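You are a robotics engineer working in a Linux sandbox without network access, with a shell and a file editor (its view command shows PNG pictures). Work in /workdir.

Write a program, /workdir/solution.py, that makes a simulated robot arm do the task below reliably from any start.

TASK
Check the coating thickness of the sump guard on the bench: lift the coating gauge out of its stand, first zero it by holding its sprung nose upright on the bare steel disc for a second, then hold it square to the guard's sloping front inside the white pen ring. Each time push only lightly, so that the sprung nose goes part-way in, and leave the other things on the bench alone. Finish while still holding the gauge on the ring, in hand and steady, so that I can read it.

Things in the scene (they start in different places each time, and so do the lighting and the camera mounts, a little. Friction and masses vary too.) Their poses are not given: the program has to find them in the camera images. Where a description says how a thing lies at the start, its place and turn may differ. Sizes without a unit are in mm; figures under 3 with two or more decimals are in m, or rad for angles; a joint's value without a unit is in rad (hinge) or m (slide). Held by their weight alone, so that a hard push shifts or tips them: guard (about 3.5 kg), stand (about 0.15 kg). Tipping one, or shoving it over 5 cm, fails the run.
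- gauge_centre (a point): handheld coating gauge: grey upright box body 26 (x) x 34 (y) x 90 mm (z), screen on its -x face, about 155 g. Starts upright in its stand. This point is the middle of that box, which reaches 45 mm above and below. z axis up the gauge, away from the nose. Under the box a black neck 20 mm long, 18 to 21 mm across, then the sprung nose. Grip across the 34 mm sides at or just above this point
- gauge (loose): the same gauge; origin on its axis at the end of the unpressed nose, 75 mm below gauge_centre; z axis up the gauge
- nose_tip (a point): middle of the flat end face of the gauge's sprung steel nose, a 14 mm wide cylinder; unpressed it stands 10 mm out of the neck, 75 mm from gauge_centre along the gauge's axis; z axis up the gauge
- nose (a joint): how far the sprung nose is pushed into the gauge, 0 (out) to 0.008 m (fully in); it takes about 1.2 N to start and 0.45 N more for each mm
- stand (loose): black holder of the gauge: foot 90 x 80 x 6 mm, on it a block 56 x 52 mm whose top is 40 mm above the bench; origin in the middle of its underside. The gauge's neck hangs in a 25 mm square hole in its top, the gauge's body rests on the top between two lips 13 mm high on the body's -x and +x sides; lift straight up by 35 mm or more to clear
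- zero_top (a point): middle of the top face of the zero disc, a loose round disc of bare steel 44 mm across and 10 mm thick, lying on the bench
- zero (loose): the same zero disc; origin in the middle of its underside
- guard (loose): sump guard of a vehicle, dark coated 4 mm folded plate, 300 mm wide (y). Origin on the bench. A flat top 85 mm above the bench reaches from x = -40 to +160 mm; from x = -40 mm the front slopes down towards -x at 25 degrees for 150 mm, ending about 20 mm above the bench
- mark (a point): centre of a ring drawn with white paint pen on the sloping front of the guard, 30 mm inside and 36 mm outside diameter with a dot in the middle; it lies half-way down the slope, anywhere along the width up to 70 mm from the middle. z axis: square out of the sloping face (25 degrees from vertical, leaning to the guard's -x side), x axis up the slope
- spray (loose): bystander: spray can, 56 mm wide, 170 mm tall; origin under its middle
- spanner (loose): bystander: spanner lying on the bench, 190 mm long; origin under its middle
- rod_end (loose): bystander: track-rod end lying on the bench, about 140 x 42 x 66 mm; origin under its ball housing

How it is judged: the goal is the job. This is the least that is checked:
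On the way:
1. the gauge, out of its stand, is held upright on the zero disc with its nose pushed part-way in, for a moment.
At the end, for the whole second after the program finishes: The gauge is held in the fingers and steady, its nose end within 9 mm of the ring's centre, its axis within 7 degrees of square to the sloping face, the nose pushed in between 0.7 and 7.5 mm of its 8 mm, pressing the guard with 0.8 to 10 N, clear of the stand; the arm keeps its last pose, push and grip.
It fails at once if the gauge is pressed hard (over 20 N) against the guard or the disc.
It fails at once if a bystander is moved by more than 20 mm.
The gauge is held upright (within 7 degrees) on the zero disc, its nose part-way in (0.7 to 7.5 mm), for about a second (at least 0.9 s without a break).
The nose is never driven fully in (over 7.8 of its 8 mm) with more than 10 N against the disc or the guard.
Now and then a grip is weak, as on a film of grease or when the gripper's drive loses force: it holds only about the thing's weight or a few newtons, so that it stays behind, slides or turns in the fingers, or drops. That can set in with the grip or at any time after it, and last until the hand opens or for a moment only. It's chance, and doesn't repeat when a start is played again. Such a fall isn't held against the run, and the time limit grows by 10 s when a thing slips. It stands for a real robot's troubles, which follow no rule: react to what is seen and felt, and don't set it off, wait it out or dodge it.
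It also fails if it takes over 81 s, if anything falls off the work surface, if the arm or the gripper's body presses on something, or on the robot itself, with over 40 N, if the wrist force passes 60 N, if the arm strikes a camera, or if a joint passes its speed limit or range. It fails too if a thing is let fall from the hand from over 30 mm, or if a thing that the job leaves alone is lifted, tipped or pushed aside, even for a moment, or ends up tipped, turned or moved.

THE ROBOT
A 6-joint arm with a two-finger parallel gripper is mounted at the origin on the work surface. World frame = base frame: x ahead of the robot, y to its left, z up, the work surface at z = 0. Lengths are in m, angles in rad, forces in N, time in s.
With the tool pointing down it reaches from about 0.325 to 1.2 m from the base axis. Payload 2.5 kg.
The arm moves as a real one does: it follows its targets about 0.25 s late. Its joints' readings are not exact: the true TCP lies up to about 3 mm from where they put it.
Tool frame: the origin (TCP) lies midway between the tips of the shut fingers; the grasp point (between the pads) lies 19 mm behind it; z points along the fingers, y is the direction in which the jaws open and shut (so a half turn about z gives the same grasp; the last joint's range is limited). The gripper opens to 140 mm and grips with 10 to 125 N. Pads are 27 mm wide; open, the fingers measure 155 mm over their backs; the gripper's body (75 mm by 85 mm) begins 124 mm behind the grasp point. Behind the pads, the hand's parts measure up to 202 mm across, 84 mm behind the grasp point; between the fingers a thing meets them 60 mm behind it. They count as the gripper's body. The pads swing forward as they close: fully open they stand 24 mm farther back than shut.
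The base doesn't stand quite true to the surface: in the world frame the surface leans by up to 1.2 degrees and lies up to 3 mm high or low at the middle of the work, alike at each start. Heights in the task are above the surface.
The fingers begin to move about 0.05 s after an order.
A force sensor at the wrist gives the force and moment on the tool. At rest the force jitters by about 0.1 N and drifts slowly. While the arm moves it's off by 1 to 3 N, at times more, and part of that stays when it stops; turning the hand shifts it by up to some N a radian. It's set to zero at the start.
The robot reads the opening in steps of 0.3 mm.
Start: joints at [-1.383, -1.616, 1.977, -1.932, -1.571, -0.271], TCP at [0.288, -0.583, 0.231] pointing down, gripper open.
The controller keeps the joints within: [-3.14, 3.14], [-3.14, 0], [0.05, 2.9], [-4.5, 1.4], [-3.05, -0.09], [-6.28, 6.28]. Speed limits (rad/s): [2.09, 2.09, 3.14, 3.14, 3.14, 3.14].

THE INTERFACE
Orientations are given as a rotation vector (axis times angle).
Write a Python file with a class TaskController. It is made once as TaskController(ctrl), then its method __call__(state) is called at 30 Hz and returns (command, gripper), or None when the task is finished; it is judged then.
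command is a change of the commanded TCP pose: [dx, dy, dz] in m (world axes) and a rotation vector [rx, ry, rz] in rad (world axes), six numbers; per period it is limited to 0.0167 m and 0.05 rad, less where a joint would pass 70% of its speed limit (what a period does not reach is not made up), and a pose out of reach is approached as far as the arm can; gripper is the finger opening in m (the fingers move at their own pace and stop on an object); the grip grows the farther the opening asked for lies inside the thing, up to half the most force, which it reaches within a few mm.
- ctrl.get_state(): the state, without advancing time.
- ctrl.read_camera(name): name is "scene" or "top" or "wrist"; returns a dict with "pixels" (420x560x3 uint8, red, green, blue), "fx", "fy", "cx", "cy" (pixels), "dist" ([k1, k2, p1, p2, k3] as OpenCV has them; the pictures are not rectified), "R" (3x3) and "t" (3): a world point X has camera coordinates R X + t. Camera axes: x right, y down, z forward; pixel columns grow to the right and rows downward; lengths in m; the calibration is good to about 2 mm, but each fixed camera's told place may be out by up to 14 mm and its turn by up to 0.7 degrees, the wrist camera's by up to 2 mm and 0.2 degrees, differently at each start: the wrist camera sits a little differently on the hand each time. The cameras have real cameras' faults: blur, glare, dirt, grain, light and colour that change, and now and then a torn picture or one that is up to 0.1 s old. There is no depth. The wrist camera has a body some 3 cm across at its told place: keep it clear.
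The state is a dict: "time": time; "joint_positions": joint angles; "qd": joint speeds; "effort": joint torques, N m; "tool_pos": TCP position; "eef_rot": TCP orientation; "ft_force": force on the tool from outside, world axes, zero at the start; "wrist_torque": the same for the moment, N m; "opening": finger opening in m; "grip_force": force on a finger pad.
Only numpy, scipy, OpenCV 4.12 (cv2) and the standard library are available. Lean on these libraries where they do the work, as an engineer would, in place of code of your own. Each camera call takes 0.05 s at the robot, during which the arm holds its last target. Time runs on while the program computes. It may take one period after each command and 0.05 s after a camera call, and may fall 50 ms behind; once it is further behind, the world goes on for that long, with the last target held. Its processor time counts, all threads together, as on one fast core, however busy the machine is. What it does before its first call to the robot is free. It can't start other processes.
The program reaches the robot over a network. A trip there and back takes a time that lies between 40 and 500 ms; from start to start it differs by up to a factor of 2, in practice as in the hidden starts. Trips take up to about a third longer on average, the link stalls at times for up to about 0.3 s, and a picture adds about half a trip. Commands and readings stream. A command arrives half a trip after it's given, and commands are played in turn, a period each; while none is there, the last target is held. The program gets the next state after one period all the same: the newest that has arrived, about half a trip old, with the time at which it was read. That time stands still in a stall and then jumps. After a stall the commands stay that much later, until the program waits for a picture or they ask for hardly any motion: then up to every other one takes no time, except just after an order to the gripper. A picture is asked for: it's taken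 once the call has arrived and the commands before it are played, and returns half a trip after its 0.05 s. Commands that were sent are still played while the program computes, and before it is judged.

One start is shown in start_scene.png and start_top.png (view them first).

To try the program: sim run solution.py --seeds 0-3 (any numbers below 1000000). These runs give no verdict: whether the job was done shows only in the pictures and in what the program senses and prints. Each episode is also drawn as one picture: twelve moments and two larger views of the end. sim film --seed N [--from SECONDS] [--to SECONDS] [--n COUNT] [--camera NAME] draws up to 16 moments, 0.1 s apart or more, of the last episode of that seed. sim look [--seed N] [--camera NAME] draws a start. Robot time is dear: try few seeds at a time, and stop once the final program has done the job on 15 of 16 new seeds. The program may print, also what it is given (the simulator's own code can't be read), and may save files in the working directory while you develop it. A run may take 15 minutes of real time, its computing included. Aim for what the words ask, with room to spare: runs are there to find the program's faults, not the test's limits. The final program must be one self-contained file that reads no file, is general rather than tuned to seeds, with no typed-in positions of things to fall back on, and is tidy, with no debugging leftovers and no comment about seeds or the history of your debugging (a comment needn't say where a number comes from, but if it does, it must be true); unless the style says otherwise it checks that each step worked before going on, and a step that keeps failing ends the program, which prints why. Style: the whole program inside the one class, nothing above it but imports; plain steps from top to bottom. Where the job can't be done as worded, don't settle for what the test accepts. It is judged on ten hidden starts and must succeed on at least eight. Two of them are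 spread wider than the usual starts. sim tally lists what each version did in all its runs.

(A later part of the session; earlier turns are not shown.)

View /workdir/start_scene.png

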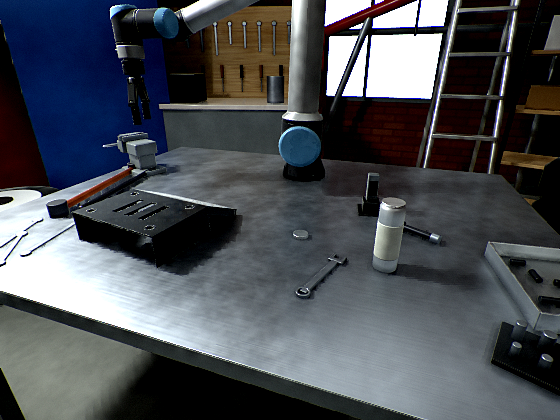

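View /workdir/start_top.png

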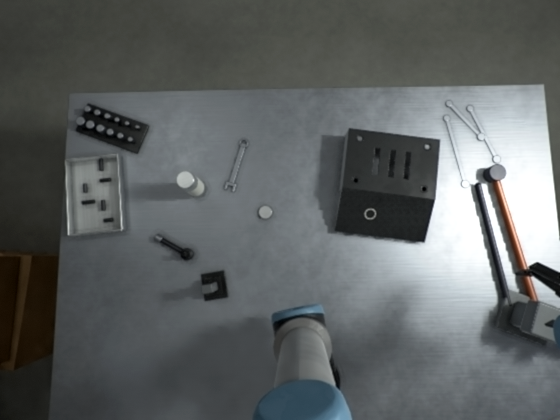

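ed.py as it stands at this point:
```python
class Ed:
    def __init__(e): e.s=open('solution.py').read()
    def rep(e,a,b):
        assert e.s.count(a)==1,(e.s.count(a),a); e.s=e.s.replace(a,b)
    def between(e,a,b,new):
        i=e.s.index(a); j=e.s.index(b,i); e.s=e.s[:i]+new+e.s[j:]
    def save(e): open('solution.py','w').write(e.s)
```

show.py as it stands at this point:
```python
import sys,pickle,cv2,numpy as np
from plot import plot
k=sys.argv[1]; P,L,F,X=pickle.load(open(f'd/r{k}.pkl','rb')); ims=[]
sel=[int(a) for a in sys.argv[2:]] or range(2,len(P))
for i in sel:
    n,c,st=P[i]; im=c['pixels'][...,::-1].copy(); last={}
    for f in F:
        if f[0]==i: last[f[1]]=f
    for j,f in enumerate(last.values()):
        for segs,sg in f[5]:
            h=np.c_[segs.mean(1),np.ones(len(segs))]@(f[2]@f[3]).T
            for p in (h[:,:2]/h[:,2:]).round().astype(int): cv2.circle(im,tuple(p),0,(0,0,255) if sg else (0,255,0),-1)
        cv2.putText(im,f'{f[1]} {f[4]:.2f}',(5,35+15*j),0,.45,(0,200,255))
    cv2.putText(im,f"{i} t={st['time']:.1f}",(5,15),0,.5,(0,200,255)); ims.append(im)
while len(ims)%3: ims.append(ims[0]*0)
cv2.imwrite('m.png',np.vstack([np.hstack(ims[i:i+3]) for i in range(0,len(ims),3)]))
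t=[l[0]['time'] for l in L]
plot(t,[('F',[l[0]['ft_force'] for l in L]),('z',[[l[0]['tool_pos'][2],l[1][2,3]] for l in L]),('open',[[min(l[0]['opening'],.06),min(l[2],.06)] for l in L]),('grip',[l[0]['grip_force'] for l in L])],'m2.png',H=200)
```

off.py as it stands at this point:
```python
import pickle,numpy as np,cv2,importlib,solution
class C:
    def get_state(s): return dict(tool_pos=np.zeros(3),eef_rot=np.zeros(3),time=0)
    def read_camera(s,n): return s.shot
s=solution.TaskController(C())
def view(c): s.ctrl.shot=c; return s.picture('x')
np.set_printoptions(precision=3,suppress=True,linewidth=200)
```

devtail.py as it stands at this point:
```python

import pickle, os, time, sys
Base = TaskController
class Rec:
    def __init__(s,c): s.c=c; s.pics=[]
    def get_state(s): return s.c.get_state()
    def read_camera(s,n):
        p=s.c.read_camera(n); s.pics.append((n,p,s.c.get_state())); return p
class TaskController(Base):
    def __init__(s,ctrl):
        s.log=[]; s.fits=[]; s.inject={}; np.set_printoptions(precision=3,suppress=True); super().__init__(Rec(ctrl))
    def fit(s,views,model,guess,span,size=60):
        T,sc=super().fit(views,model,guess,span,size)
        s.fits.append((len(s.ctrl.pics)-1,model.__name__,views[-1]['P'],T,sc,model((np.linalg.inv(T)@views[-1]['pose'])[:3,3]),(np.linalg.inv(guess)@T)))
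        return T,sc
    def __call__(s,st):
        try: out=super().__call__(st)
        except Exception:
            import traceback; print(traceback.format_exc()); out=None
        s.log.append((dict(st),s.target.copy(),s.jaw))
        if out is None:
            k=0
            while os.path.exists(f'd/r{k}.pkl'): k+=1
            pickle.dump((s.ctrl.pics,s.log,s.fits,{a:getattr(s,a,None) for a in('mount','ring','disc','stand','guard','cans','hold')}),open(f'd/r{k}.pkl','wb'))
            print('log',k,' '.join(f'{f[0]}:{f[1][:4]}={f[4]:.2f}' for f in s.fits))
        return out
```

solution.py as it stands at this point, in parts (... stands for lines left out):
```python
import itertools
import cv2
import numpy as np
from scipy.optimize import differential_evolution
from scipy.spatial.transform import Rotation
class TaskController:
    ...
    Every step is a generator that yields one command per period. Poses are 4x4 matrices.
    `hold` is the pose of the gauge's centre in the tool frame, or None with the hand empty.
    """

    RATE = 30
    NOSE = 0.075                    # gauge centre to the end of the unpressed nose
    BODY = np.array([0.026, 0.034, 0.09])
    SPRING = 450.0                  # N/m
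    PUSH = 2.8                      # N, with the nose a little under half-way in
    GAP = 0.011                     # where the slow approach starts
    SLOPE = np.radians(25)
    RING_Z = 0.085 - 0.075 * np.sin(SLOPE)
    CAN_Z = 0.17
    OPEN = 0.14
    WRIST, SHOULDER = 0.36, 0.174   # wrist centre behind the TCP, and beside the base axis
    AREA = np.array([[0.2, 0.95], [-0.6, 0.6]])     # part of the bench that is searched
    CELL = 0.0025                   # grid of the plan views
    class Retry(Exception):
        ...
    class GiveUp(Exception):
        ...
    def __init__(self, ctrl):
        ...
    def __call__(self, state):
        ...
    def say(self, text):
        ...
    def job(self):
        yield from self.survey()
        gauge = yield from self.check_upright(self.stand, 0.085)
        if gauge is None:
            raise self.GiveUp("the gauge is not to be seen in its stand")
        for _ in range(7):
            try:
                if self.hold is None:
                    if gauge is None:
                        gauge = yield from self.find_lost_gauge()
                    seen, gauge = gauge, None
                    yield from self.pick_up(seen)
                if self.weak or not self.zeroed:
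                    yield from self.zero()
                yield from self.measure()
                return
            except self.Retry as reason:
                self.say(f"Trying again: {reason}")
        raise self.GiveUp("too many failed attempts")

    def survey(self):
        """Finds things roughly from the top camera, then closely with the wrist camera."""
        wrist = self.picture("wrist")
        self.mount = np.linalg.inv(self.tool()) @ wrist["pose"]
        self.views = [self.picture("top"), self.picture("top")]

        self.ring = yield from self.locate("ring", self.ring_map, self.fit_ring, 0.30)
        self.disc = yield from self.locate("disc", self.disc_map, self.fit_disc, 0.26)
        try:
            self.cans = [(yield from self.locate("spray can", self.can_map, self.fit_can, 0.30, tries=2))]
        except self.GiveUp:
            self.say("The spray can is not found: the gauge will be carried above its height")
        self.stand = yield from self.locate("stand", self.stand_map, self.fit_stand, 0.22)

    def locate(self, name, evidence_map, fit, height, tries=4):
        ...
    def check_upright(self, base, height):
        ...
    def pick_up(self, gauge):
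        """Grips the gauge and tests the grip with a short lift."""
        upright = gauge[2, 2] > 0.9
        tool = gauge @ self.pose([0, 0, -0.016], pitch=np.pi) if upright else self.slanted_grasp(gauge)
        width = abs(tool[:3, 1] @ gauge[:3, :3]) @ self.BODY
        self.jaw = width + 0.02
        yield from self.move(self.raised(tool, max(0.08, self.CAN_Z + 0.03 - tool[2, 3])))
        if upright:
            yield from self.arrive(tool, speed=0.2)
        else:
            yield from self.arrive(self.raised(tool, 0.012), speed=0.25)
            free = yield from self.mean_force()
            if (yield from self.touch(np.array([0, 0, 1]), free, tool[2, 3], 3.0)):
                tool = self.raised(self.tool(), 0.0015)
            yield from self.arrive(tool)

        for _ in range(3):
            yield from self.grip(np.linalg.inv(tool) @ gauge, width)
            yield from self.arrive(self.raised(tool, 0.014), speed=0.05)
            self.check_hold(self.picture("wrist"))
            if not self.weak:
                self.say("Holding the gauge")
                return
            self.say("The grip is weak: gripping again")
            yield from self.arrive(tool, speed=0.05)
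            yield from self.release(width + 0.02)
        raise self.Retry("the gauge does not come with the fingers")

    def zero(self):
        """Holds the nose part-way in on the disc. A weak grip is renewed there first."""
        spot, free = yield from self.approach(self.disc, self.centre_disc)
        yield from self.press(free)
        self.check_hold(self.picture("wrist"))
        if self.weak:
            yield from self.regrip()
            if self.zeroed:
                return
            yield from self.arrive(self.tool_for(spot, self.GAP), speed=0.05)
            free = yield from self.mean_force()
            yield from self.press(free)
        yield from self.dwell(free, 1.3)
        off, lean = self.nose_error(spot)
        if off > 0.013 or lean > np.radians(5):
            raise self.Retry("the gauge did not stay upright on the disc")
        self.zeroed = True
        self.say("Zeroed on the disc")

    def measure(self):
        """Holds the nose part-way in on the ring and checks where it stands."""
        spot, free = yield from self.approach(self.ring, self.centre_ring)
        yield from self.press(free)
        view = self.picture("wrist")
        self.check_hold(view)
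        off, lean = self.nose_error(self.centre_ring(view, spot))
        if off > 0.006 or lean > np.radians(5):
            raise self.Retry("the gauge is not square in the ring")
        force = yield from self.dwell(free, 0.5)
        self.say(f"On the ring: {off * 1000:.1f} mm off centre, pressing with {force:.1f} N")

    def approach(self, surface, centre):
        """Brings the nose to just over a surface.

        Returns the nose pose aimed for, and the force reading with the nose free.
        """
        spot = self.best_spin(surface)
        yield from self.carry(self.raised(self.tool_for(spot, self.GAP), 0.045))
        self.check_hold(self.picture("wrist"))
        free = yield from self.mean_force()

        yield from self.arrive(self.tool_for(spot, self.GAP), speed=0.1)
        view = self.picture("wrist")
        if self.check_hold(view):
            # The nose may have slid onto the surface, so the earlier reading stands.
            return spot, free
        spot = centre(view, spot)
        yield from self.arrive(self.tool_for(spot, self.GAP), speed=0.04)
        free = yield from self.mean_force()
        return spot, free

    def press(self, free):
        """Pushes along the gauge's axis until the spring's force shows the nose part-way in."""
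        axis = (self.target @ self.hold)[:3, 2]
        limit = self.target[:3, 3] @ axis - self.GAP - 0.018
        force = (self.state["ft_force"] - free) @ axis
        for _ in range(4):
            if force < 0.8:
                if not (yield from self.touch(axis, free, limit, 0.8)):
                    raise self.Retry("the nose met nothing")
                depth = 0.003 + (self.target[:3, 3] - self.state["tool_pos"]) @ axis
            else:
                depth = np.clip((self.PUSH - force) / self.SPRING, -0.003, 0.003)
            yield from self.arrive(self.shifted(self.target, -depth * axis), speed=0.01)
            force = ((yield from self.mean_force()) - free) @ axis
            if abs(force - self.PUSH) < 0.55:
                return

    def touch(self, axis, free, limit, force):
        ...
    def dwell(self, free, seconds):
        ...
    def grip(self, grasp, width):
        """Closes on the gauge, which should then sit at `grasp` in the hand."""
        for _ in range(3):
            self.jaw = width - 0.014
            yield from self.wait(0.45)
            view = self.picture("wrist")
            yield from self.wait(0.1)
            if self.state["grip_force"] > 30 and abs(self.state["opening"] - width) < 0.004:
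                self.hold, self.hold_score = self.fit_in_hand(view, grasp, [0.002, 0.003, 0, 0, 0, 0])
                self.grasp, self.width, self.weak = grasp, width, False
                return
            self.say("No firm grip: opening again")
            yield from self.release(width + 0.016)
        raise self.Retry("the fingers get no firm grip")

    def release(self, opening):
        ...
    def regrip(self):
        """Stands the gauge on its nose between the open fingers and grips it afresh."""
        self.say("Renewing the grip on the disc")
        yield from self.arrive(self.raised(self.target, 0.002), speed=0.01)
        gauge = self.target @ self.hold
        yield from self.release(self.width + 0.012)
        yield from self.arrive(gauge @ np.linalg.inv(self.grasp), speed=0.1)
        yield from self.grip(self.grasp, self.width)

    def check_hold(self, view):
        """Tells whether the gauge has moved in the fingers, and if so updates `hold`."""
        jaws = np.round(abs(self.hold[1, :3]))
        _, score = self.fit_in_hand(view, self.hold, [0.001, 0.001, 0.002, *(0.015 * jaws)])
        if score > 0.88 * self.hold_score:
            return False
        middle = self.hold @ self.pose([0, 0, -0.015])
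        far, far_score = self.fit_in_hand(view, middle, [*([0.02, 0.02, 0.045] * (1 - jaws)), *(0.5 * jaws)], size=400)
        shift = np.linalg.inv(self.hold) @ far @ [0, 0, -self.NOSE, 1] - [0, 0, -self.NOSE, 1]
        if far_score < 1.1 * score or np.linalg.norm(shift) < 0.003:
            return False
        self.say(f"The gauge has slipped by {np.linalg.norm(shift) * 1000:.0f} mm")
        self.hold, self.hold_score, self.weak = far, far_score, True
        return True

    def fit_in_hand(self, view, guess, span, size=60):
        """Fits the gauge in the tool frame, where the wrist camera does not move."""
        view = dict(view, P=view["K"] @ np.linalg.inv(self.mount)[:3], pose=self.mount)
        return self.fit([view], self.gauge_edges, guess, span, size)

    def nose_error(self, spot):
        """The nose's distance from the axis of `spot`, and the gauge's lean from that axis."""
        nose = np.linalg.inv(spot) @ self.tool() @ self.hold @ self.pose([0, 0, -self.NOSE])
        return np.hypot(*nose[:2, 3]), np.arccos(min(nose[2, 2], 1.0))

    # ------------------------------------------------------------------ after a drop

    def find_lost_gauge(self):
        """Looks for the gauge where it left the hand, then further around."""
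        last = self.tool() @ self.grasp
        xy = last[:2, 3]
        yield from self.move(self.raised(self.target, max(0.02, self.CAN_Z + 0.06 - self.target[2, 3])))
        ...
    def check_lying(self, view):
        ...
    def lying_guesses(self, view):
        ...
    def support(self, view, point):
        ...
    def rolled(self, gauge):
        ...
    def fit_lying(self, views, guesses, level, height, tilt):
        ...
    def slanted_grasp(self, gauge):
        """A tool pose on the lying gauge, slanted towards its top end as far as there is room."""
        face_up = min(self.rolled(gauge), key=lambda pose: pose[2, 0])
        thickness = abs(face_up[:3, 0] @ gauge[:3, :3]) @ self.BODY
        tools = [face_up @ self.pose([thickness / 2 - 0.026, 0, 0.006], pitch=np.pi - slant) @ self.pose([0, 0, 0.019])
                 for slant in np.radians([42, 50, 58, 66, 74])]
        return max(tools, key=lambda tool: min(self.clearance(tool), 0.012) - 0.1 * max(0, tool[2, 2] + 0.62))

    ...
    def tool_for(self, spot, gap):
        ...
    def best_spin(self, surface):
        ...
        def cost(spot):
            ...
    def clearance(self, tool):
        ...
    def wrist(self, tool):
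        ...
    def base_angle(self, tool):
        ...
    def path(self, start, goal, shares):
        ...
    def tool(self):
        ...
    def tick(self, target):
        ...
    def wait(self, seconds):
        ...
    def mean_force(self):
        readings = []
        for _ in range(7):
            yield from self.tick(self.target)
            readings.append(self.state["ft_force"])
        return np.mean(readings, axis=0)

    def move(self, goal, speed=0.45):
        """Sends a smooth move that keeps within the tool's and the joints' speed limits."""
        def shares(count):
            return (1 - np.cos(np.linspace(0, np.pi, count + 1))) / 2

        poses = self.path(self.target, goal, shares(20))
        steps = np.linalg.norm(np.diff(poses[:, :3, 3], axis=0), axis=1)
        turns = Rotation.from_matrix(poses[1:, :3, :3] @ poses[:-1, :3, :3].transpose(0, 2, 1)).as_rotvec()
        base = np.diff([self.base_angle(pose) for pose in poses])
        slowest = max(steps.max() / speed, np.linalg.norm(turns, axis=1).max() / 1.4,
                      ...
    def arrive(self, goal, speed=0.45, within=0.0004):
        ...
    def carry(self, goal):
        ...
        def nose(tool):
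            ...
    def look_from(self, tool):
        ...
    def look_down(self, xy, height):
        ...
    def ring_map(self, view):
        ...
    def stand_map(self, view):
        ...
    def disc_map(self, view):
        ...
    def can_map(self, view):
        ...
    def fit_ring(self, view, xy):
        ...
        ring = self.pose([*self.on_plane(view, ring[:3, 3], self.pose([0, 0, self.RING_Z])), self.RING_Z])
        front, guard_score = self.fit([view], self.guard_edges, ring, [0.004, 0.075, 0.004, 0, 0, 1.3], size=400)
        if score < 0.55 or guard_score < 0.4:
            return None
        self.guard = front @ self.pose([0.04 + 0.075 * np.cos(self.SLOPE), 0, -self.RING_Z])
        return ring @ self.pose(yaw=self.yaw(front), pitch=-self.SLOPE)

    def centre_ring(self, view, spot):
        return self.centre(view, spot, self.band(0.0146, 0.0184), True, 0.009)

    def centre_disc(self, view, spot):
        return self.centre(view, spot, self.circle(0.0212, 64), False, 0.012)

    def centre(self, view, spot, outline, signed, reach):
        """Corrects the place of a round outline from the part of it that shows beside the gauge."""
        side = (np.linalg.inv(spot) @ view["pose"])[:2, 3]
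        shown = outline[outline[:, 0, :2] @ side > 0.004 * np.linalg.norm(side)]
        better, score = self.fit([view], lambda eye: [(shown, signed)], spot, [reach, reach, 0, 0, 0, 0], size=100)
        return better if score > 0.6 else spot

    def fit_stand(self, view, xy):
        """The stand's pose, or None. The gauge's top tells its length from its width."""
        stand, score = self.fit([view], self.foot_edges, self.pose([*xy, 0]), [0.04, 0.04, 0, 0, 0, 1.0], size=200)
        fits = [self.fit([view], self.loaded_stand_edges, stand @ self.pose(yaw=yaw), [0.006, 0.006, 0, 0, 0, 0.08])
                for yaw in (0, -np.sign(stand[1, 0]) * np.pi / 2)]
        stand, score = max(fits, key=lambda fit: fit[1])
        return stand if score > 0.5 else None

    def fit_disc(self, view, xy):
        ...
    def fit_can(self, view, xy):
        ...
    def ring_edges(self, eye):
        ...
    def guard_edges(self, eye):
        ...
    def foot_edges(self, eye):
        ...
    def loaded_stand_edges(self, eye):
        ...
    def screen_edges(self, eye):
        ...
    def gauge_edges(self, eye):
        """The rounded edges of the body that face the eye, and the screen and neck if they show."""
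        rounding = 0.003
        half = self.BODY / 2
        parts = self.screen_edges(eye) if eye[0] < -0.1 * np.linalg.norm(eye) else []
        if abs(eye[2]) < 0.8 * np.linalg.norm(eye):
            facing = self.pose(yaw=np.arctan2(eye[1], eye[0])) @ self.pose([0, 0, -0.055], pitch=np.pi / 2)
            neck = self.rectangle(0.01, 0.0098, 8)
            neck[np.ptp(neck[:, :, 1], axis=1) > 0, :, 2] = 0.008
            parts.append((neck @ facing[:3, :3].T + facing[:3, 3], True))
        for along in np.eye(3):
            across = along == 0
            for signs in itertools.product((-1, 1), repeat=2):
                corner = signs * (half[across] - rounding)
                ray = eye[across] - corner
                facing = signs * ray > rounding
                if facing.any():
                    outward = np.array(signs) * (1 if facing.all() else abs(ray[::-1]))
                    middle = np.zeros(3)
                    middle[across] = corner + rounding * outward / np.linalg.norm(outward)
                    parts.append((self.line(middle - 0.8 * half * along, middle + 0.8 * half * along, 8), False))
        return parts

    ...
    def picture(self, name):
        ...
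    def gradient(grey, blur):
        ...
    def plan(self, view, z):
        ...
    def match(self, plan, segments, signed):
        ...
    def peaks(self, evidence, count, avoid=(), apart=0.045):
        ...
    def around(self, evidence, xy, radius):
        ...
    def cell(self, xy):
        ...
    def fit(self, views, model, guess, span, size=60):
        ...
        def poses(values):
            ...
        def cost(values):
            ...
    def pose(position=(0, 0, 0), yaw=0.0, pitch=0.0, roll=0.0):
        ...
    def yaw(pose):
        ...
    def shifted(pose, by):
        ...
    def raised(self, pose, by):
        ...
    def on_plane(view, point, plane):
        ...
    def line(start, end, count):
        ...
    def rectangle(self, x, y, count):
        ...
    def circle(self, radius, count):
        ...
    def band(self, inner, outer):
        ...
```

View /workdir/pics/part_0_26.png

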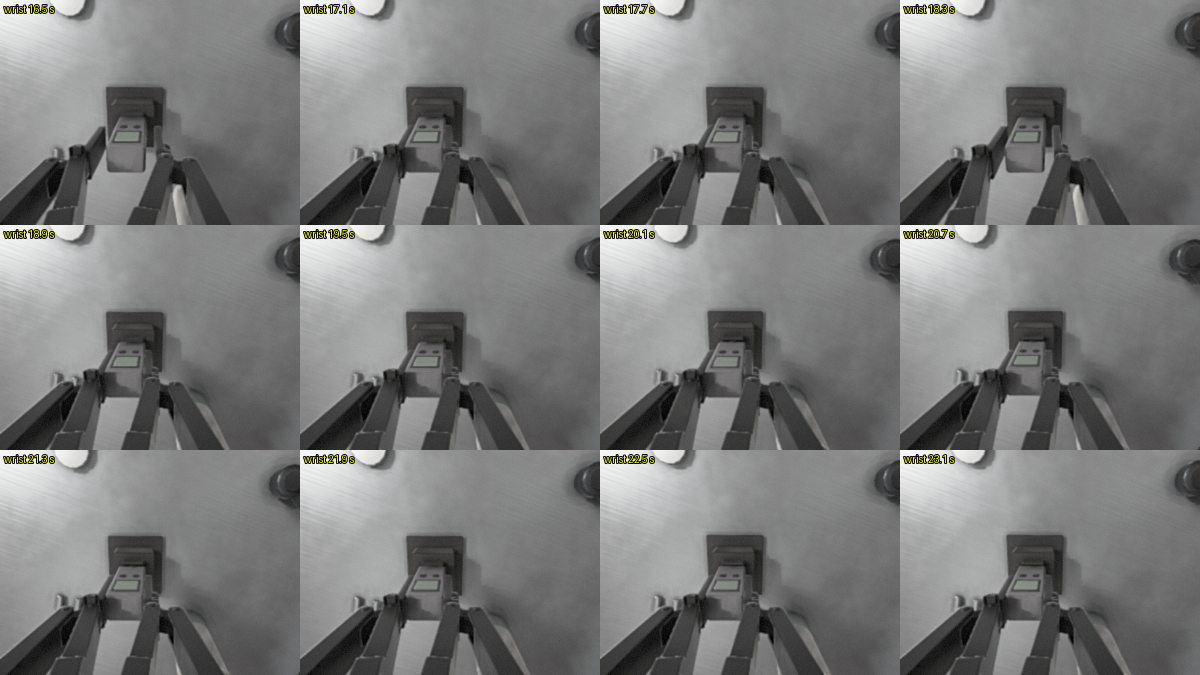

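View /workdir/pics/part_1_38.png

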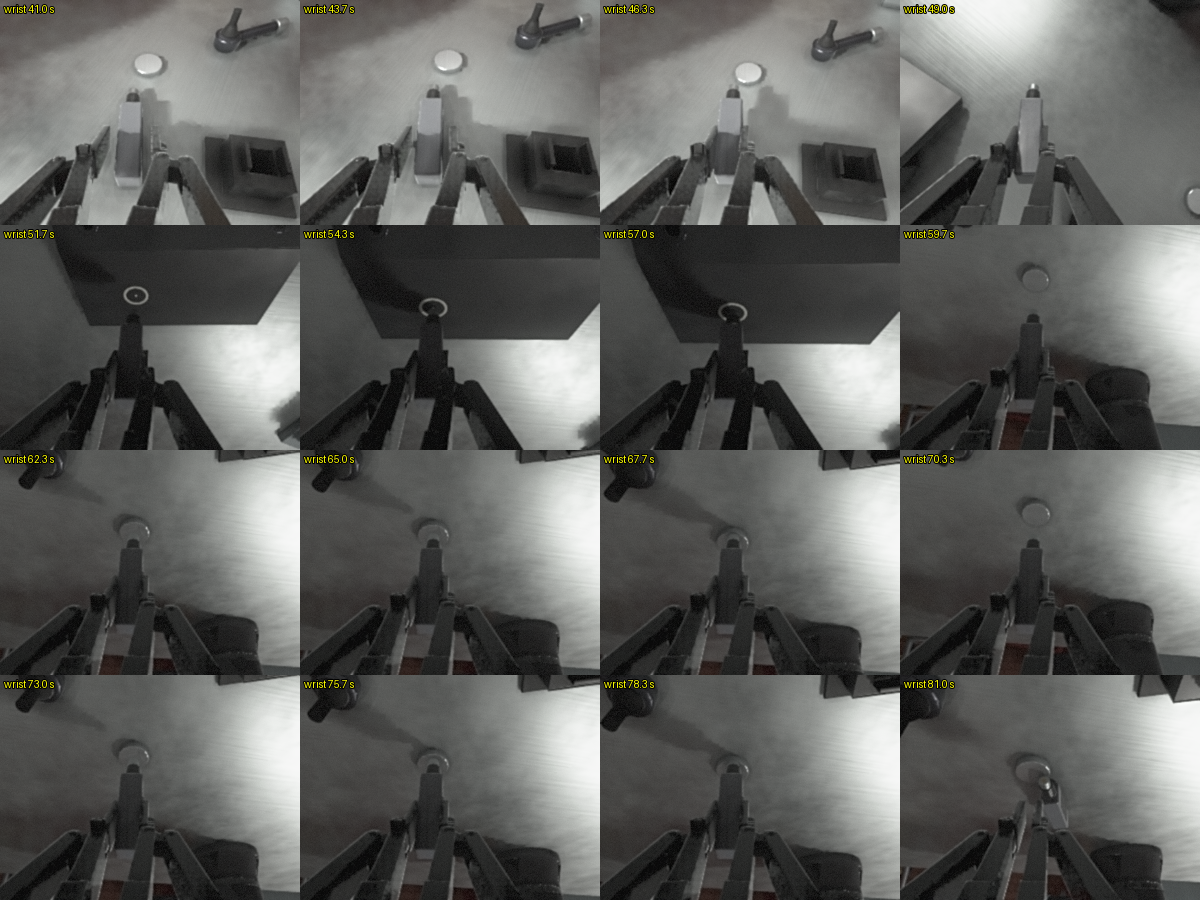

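```bash
cd /workdir; python3 - <<'E'
from ed import Ed
e=Ed()
e.between("        for _ in range(7):","    def survey",'''        for _ in range(7):
            try:
                if self.hold is None:
                    seen, gauge = gauge, None
                    if seen is None:
                        seen = yield from self.find_lost_gauge()
                    yield from self.pick_up(seen)
                if self.weak or not self.zeroed:
                    yield from self.zero()
                yield from self.measure()
                return
            except self.Retry as reason:
                self.say(f"Trying again: {reason}")
        raise self.GiveUp("too many failed attempts")

''')
e.rep('''            yield from self.arrive(self.raised(tool, 0.014), speed=0.05)
''','''            yield from self.arrive(self.raised(tool, 0.009), speed=0.05)
''')
e.rep('''            yield from self.arrive(tool, speed=0.05)
            yield from self.release(width + 0.02)
''','''            yield from self.release(width + 0.02)
            yield from self.arrive(tool, speed=0.05)
''')
e.rep('"""Grips the gauge and tests the grip with a short lift."""','"""Grips the gauge and tests the grip with a lift that stays within the stand\'s lips."""')
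e.rep("self.arrive(self.raised(tool, 0.012), speed=0.25)","self.arrive(self.raised(tool, 0.008), speed=0.25)")
e.between("    def zero(","    def press(",'''    def zero(self):
        """Holds the nose part-way in on the disc. A weak grip is renewed there."""
        free = yield from self.set_down(self.disc, self.circle(0.0212, 64), False, 0.009)
        if not (self.zeroed or self.weak):
            yield from self.dwell(free, 1.3)
            self.zeroed = True
            self.say("Zeroed on the disc")
        if self.weak:
            yield from self.regrip()
        if not self.zeroed:
            raise self.Retry("the zero has to be taken with the new grip")

    def measure(self):
        """Holds the nose part-way in at the middle of the ring."""
        free = yield from self.set_down(self.ring, self.band(0.0146, 0.0184), True, 0.004)
        force = yield from self.dwell(free, 0.3)
        self.say(f"On the ring, pressing with {force:.1f} N: ready to be read")

    def set_down(self, surface, outline, signed, tolerance):
        """Presses the nose squarely on the middle of a round outline at `surface`.

        Returns the force reading with the nose free.
        """
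        spot = self.best_spin(surface)
        yield from self.carry(self.raised(self.tool_for(spot, self.GAP), 0.045))
        self.check_hold(self.picture("wrist"))
        free = yield from self.mean_force()

        for gap in (self.GAP, 0.005, 0.005):
            yield from self.arrive(self.tool_for(spot, gap), speed=0.1)
            view = self.picture("wrist")
            # After a slip the nose may rest on the surface, so the last free reading stands.
            if not self.check_hold(view):
                if self.is_steep(view, spot):
                    spot = self.centre(view, spot, outline, signed)
                    yield from self.arrive(self.tool_for(spot, gap), speed=0.04)
                free = yield from self.mean_force()
            yield from self.press(free)

            # The touch gives the surface's true height, and with that the picture gives the miss.
            view = self.picture("wrist")
            self.check_hold(view)
            spot = spot @ self.pose([0, 0, self.nose_in(spot)[2, 3] + (self.PUSH - self.PRELOAD) / self.SPRING])
            spot = self.centre(view, spot, outline, signed)
            nose = self.nose_in(spot)
            miss, lean = np.hypot(*nose[:2, 3]), np.degrees(np.arccos(min(nose[2, 2], 1)))
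            self.say(f"The nose stands {miss * 1000:.1f} mm off the middle")
            if miss < tolerance and lean < 4:
                return free
            yield from self.move(self.shifted(self.target, 0.009 * spot[:3, 2]), speed=0.05)
        raise self.Retry("the gauge does not stay square on the spot")

''')
e.rep("    SPRING = 450.0 ","    PRELOAD = 1.2                   # N, before the nose gives\n    SPRING = 450.0 ")
e.rep('''        for _ in range(3):
            self.jaw = width - 0.014''','''        self.grasp, self.width = grasp, width
        for _ in range(3):
            self.jaw = width - 0.014''')
e.rep("[0.002, 0.003, 0, 0, 0, 0])\n                self.grasp, self.width, self.weak = grasp, width, False","[0.003, 0.003, 0.003, 0, 0, 0])\n                self.weak = False")
e.rep('self.say("No firm grip: opening again")','''self.say(f"No firm grip ({self.state['grip_force']:.0f} N): opening again")''')
e.rep('''        """Stands the gauge on its nose between the open fingers and grips it afresh."""
''','''        """Stands the gauge on its nose between the open fingers and grips it afresh.

        A slanted grasp is too little known for that, so it is kept as long as it has force.
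        """
        if self.grasp[2, 2] > -0.95 and self.state["grip_force"] > 30:
            self.weak = False
            return
''')
e.rep("if far_score < 1.1 * score or","if far_score < max(1.25 * score, 0.8 * self.hold_score) or")
e.between("    def nose_error","    # ------------------------------------------------------------------ after",'''    def nose_in(self, frame):
        """The pose of the unpressed nose's end in a frame."""
        return np.linalg.inv(frame) @ self.tool() @ self.hold @ self.pose([0, 0, -self.NOSE])

''')
e.between("    def centre_ring","    def fit_stand",'''    def centre(self, view, spot, outline, signed):
        """Corrects the place of a round outline from the part of it that shows beside the gauge."""
        if self.is_steep(view, spot):
            side = (np.linalg.inv(spot) @ view["pose"])[:2, 3]
            outline = outline[outline[:, 0, :2] @ side > 0.004 * np.linalg.norm(side)]
        better, score = self.fit([view], lambda eye: [(outline, signed)], spot, [0.014, 0.014, 0, 0, 0, 0], size=150)
        return better if score > 0.55 else spot

    @staticmethod
    def is_steep(view, spot):
        """Whether the camera looks so nearly along a surface's normal that its height matters little."""
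        eye = (np.linalg.inv(spot) @ view["pose"])[:3, 3]
        return eye[2] > 0.85 * np.linalg.norm(eye)

''')
e.rep("[thickness / 2 - 0.026, 0, 0.006]","[-thickness / 2 - 0.005, 0, 0.006]")
e.save()
E
python3 - <<'E'
s=open('devtail.py').read()
s=s.replace("        if out is None:\n            k=0\n            while os.path.exists(f'd/r{k}.pkl'): k+=1\n","        if out is None or (st['time']>76 and not hasattr(s,'early')):\n            s.early=1; k=0\n            while os.path.exists(f'd/r{k}.pkl'): k+=1\n")
s=s.replace("for f in s.fits))","for f in s.fits if sum(g[0]==f[0] for g in s.fits)<5))")
open('devtail.py','w').write(s)
E
cat solution.py devtail.py plans.py inj.py > dev.py; sim run dev.py --seeds 11,38,39,26
```

```text
seed 11: ran (55.61 s, 1.73 s of it while the program computed)
  peaks (forces smoothed over 0.04 s; joint_speed as a share of its limit): {'wrist_N': 6.42, 'joint_speed': 0.53}
  printed:
      3.5 s  Found the ring at [ 0.383 -0.262  0.053]
      6.6 s  Found the disc at [0.54  0.298 0.01 ]
      8.1 s  Found the spray can at [0.65  0.378 0.17 ]
     10.8 s  Found the stand at [0.442 0.093 0.   ]
     16.7 s  Holding the gauge
    inject ('carry', 1, 1.0, 0.4, 0.04)
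     18.7 s  Trying again: the gauge has left the fingers
     24.2 s  Found the gauge at [0.527 0.266 0.02 ]
     31.0 s  Holding the gauge
     40.1 s  The nose stands 4.0 mm off the middle
     41.5 s  Zeroed on the disc
     49.4 s  The nose stands 4.0 mm off the middle
     53.5 s  The nose stands 0.1 mm off the middle
     54.1 s  On the ring, pressing with 3.0 N: ready to be read
    log 15 3:ring=0.98 3:guar=0.78 6:foot=0.99 6:load=0.87 6:load=0.46 7:gaug=0.67 7:scre=0.91 8:gaug=0.83 9:gaug=0.86 13:gaug=0.65 14:gaug=0.64 15:gaug=0.57 16:gaug=0.58 17:gaug=0.59 17:<lam=0.60 18:gaug=0.61 19:gaug=0.58 20:gaug=0.59 20:<lam=0.81 21:gaug=0.58 22:gaug=0.60 22:<lam=0.84
seed 38: stopped at 91.01 s: out of time (91.01 s, 1.93 s of it while the program computed)
  peaks (forces smoothed over 0.04 s; joint_speed as a share of its limit): {'wrist_N': 10.64, 'joint_speed': 0.59}
  printed:
      3.6 s  Found the ring at [ 0.536 -0.202  0.053]
      6.5 s  Found the disc at [0.335 0.293 0.01 ]
      8.6 s  Found the spray can at [0.635 0.375 0.17 ]
     11.1 s  Found the stand at [0.506 0.192 0.   ]
     16.7 s  Holding the gauge
     24.9 s  The nose stands 0.7 mm off the middle
     26.4 s  Zeroed on the disc
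    inject ('carry', 2, 1.3, 0.4, 0.04)
     28.4 s  Trying again: the gauge has left the fingers
     33.9 s  Found the gauge at [0.374 0.153 0.016]
     41.2 s  Holding the gauge
     47.5 s  The gauge has slipped by 43 mm
     54.8 s  Trying again: the nose met nothing
     65.6 s  Trying again: the nose met nothing
     74.2 s  Trying again: the nose met nothing
    log 16 3:ring=0.97 3:guar=0.99 6:foot=0.97 6:load=0.94 6:load=0.54 7:gaug=0.86 7:scre=0.94 8:gaug=0.75 9:gaug=0.79 10:gaug=0.71 11:gaug=0.74 11:<lam=1.02 12:gaug=0.73 12:<lam=0.98 16:gaug=0.46 17:gaug=0.47 18:gaug=0.39 18:gaug=0.49 19:gaug=0.44 20:gaug=0.50 21:gaug=0.49 22:gaug=0.50 23:gaug=0.50 24:gaug=0.49
     82.7 s  Trying again: the nose met nothing
seed 39: ran (57.62 s, 1.85 s of it while the program computed)
  peaks (forces smoothed over 0.04 s; joint_speed as a share of its limit): {'wrist_N': 7.88, 'joint_speed': 0.59}
  printed:
      3.8 s  Found the ring at [ 0.539 -0.149  0.053]
      6.2 s  Found the disc at [0.44 0.19 0.01]
      8.2 s  Found the spray can at [0.64  0.402 0.17 ]
     10.7 s  Found the stand at [0.668 0.18  0.   ]
     16.7 s  Holding the gauge
     25.4 s  The nose stands 0.2 mm off the middle
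     26.9 s  Zeroed on the disc
    inject ('carry', 2, 2.7, 0.4, 0.04)
     30.4 s  Trying again: the gauge has left the fingers
     38.5 s  Found the gauge at [0.493 0.086 0.014]
     46.1 s  Holding the gauge
     55.5 s  The nose stands 2.3 mm off the middle
     56.1 s  On the ring, pressing with 2.7 N: ready to be read
    log 14 3:ring=0.99 3:guar=0.98 6:foot=1.00 6:load=0.92 6:load=0.53 7:gaug=0.84 7:scre=0.87 8:gaug=0.78 9:gaug=0.82 10:gaug=0.77 11:gaug=0.77 11:<lam=1.02 12:gaug=0.77 12:<lam=0.88 16:gaug=0.61 17:gaug=0.61 18:gaug=0.60 19:gaug=0.59 20:gaug=0.58 20:<lam=0.82
seed 26: ran (42.72 s, 1.57 s of it while the program computed)
  peaks (forces smoothed over 0.04 s; joint_speed as a share of its limit): {'wrist_N': 4.57, 'joint_speed': 0.58}
  printed:
      4.3 s  Found the ring at [ 0.455 -0.167  0.053]
      7.1 s  Found the disc at [0.508 0.172 0.01 ]
      9.4 s  Found the spray can at [0.698 0.415 0.17 ]
     12.0 s  Found the stand at [0.627 0.301 0.   ]
     18.9 s  Holding the gauge
     28.3 s  The nose stands 0.8 mm off the middle
     29.8 s  Zeroed on the disc
    inject ('carry', 2, 2.0, 0.067, 0.036)
     34.4 s  The gauge has slipped by 23 mm
     40.3 s  The nose stands 1.9 mm off the middle
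     41.1 s  On the ring, pressing with 2.7 N: ready to be read
    log 13 3:ring=1.03 3:guar=0.89 6:foot=0.95 6:load=0.90 6:load=0.55 7:gaug=0.86 7:scre=0.89 8:gaug=0.76 9:gaug=0.79 10:gaug=0.75 11:gaug=0.78 11:<lam=1.04 12:gaug=0.77 12:<lam=1.03 13:gaug=0.37 13:gaug=0.72 14:gaug=0.73 14:<lam=1.04 15:gaug=0.74 15:<lam=1.05
seed 11 drawn, picture: /workdir/pics/film_26_11.png
seed 26 drawn, picture: /workdir/pics/film_26_26.png
seed 38 drawn, picture: /workdir/pics/film_26_38.png
seed 39 drawn, picture: /workdir/pics/film_26_39.png
4 run
```

```bash
cd /workdir; python3 show.py 16 14 15 16 17 18 19 20 21 22; cp m.png m0.png; python3 - <<'E'
import pickle,cv2,numpy as np
ims=[]
for k,ii in((15,(17,20,22)),(14,(19,20)),(13,(15,))):
    P=pickle.load(open(f'd/r{k}.pkl','rb'))[0]
    for i in ii: ims.append(cv2.resize(P[i][1]['pixels'][70:270,150:350,::-1],None,fx=2.7,fy=2.7,interpolation=cv2.INTER_CUBIC))
cv2.imwrite('m.png',np.vstack([np.hstack(ims[:3]),np.hstack(ims[3:])]))
E
```

View /workdir/m0.png

View /workdir/m.png

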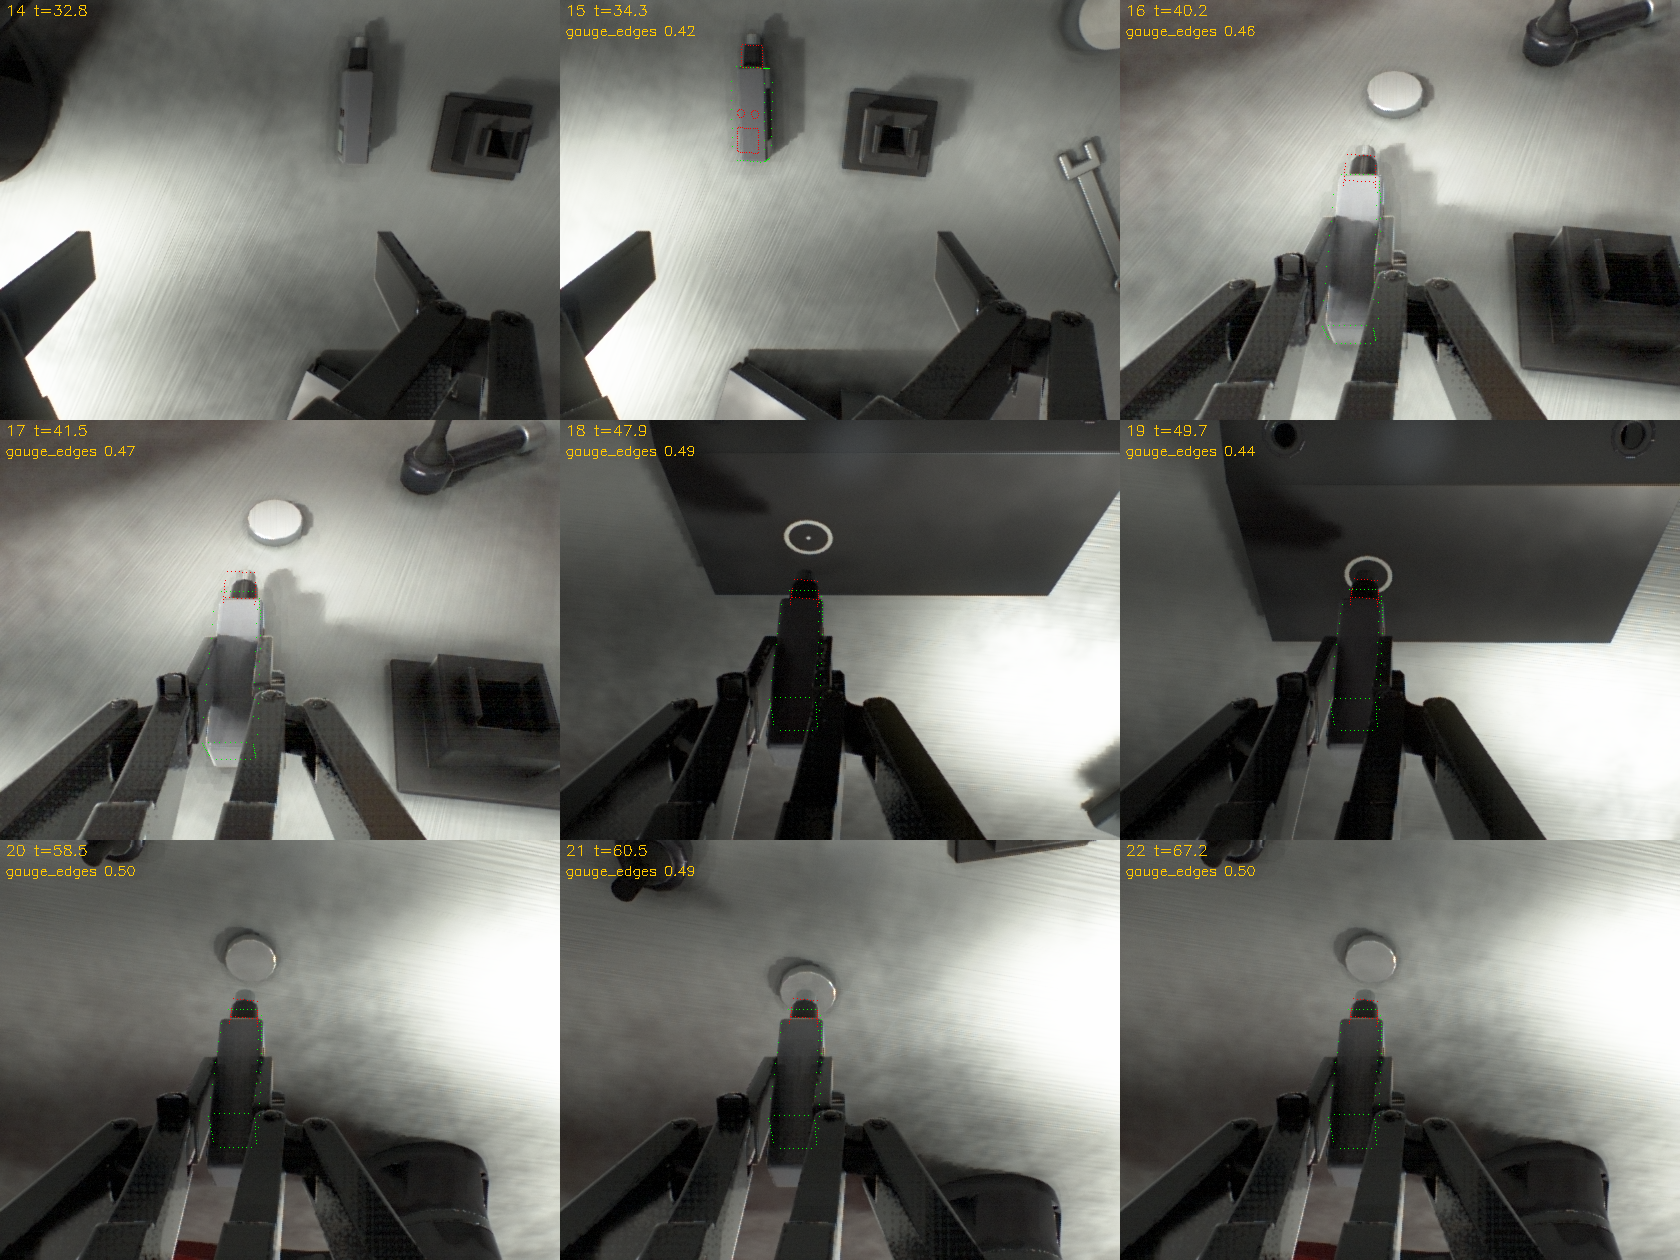

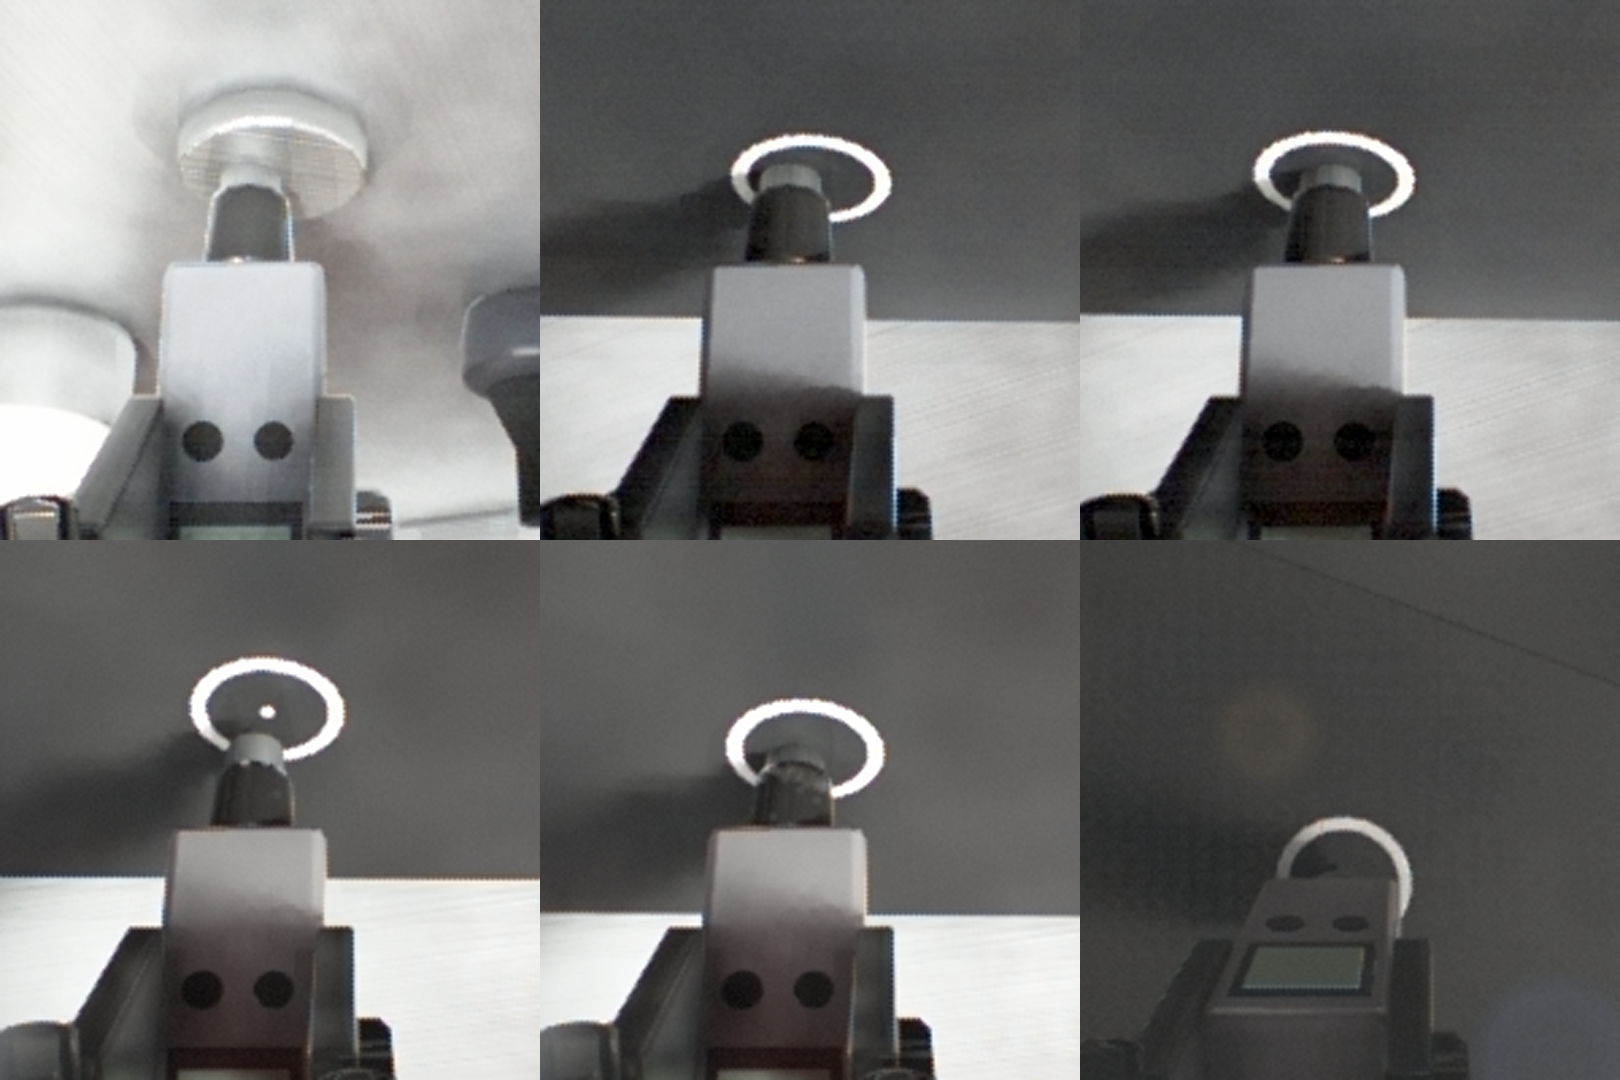

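```bash
cd /workdir; python3 - <<'E'
from ed import Ed
e=Ed()
e.between("            facing = self.pose(yaw=np.arctan2","        for along in np.eye(3)",'''            corners = [[0, 0.01, -0.052], [0, 0.009, -0.065], [0.007, 0.006, -0.065],
                       [0.007, -0.006, -0.065], [0, -0.009, -0.065], [0, -0.01, -0.052]]
            neck = corners @ self.pose(yaw=np.arctan2(eye[1], eye[0]))[:3, :3].T
            parts += [(self.line(neck[i + 1], neck[i], 10), True) for i in (0, 2, 4)]
''')
e.save()
E
cat > t9.py <<'E'
from off import *
ims=[]
for k,ii in((16,range(16,23)),(14,range(16,21)),(15,range(13,21))):
    P,L,F,X=pickle.load(open(f'd/r{k}.pkl','rb')); s.mount=X['mount']
    f=[f for f in F if f[0]==ii[0]][0]; grasp=f[3]@np.linalg.inv(f[6])
    v=view(P[ii[0]][1]); H,ref=s.fit_in_hand(v,grasp,[.003,.003,.003,0,0,0]); print(k,'ref %.2f'%ref,(np.linalg.inv(grasp)@H)[:3,3]*1000)
    jaws=np.round(abs(H[1,:3]))
    for i in ii:
        v=view(P[i][1]); _,a=s.fit_in_hand(v,H,[.001,.001,.002,*(.015*jaws)])
        T,b=s.fit_in_hand(v,H@s.pose([0,0,-.015]),[*([.02,.02,.045]*(1-jaws)),*(.5*jaws)],400)
        print('  ',i,'%.2f %.2f'%(a,b),(np.linalg.inv(H)@T)[:3,3]*1000)
        if i in(ii[0],ii[4]):
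            im=cv2.resize(P[i][1]['pixels'][...,::-1],None,fx=2,fy=2); Pm=v['K']@np.linalg.inv(s.mount)[:3]
            for segs,sg in s.gauge_edges((np.linalg.inv(H)@s.mount)[:3,3]):
                h=np.c_[segs.mean(1),np.ones(len(segs))]@(Pm@H).T
                for p in (2*h[:,:2]/h[:,2:]+.5).round().astype(int): cv2.circle(im,tuple(p),1,(0,0,255) if sg else (0,255,0),-1)
            ims.append(im[200:760,350:620])
cv2.imwrite('m.png',np.hstack(ims))
E
OMP_NUM_THREADS=1 python3 t9.py; OMP_NUM_THREADS=1 python3 -c "exec(open('t8.py').read().replace('m.png','m2.png'))"
```

View /workdir/m.png

```text
16 ref 0.55 [ 0.266  1.053 -0.493]
   16 0.55 0.55 [ 0.    -0.366  0.322]
   17 0.53 0.55 [ 0.    -3.656  0.667]
   18 0.54 0.58 [ 0.    -6.147 -1.997]
   19 0.52 0.56 [  0.    -13.409  -5.944]
   20 0.51 0.54 [ 0.    -5.072 -0.476]
   21 0.54 0.57 [ 0.    -1.901  0.39 ]
   22 0.51 0.55 [ 0.    -5.641 -0.936]
14 ref 0.69 [ 1.329  0.643 -1.428]
   16 0.69 0.69 [-0.185  0.     0.204]
   17 0.68 0.68 [-1.035  0.     0.575]
   18 0.64 0.64 [-0.066  0.     0.383]
   19 0.60 0.60 [0.134 0.    0.625]
   20 0.56 0.57 [ 1.233  0.    -5.483]
15 ref 0.67 [-1.427  0.931 -1.258]
   13 0.67 0.67 [ 0.217  0.    -0.102]
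   14 0.67 0.67 [0.216 0.    0.018]
   15 0.59 0.57 [-0.01   0.     0.414]
   16 0.58 0.55 [0.186 0.    0.321]
   17 0.58 0.56 [0.12  0.    0.155]
   18 0.63 0.62 [0.54  0.    0.017]
   19 0.58 0.57 [0.635 0.    0.001]
   20 0.59 0.58 [ 1.483  0.    -0.127]
8 -3 0.35 0.66 0.78 [0.521 0.269 0.015] [1. 0. 0.]
8 -1 0.37 0.60 0.79 [0.525 0.264 0.015] [-1.  0.  0.]
    0.80 [0.525 0.265 0.01 ] [-1. -0.  0.] 0.11
    0.90 [0.525 0.267 0.013] [-0.982  0.061  0.179] 0.38
8 3 0.33 0.64 0.55 [ 0.572 -0.021  0.015] [-0.  1.  0.]
8 4 0.32 0.65 0.63 [0.505 0.445 0.015] [ 0. -1.  0.]
8 5 0.33 0.55 0.59 [0.714 0.259 0.015] [1. 0. 0.]
8 6 0.34 0.60 0.54 [0.592 0.304 0.015] [-0.  1.  0.]
9 -3 0.35 0.60 0.77 [0.369 0.157 0.015] [-0.  1.  0.]
9 -1 0.34 0.56 0.72 [0.368 0.157 0.015] [ 0. -1.  0.]
    0.75 [0.369 0.157 0.01 ] [-0.  1.  0.] 0.10
    0.81 [0.37  0.157 0.013] [0.078 0.993 0.084] 0.38
9 3 0.31 0.55 0.54 [ 0.672 -0.233  0.104] [-0.  1.  0.]
9 4 0.32 0.56 0.58 [0.482 0.459 0.015] [-0.  1.  0.]
9 5 0.27 0.49 0.65 [0.645 0.293 0.015] [ 0. -1.  0.]
9 6 0.30 0.57 0.55 [0.735 0.217 0.015] [ 0. -1.  0.]
10 -3 0.30 0.55 0.81 [0.493 0.09  0.015] [-1.  0.  0.]
10 -1 0.34 0.60 0.77 [0.492 0.09  0.015] [-1.  0.  0.]
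    0.80 [0.493 0.092 0.01 ] [-1.  0.  0.] 0.10
    0.79 [0.494 0.093 0.013] [-0.97  -0.098  0.222] 0.36
10 3 0.33 0.57 0.51 [0.756 0.165 0.015] [1. 0. 0.]
10 4 0.29 0.52 0.55 [0.641 0.253 0.015] [-0.  1.  0.]
10 5 0.29 0.54 0.49 [0.698 0.159 0.015] [ 0. -1.  0.]
10 6 0.32 0.63 0.47 [0.782 0.156 0.015] [1. 0. 0.]
```

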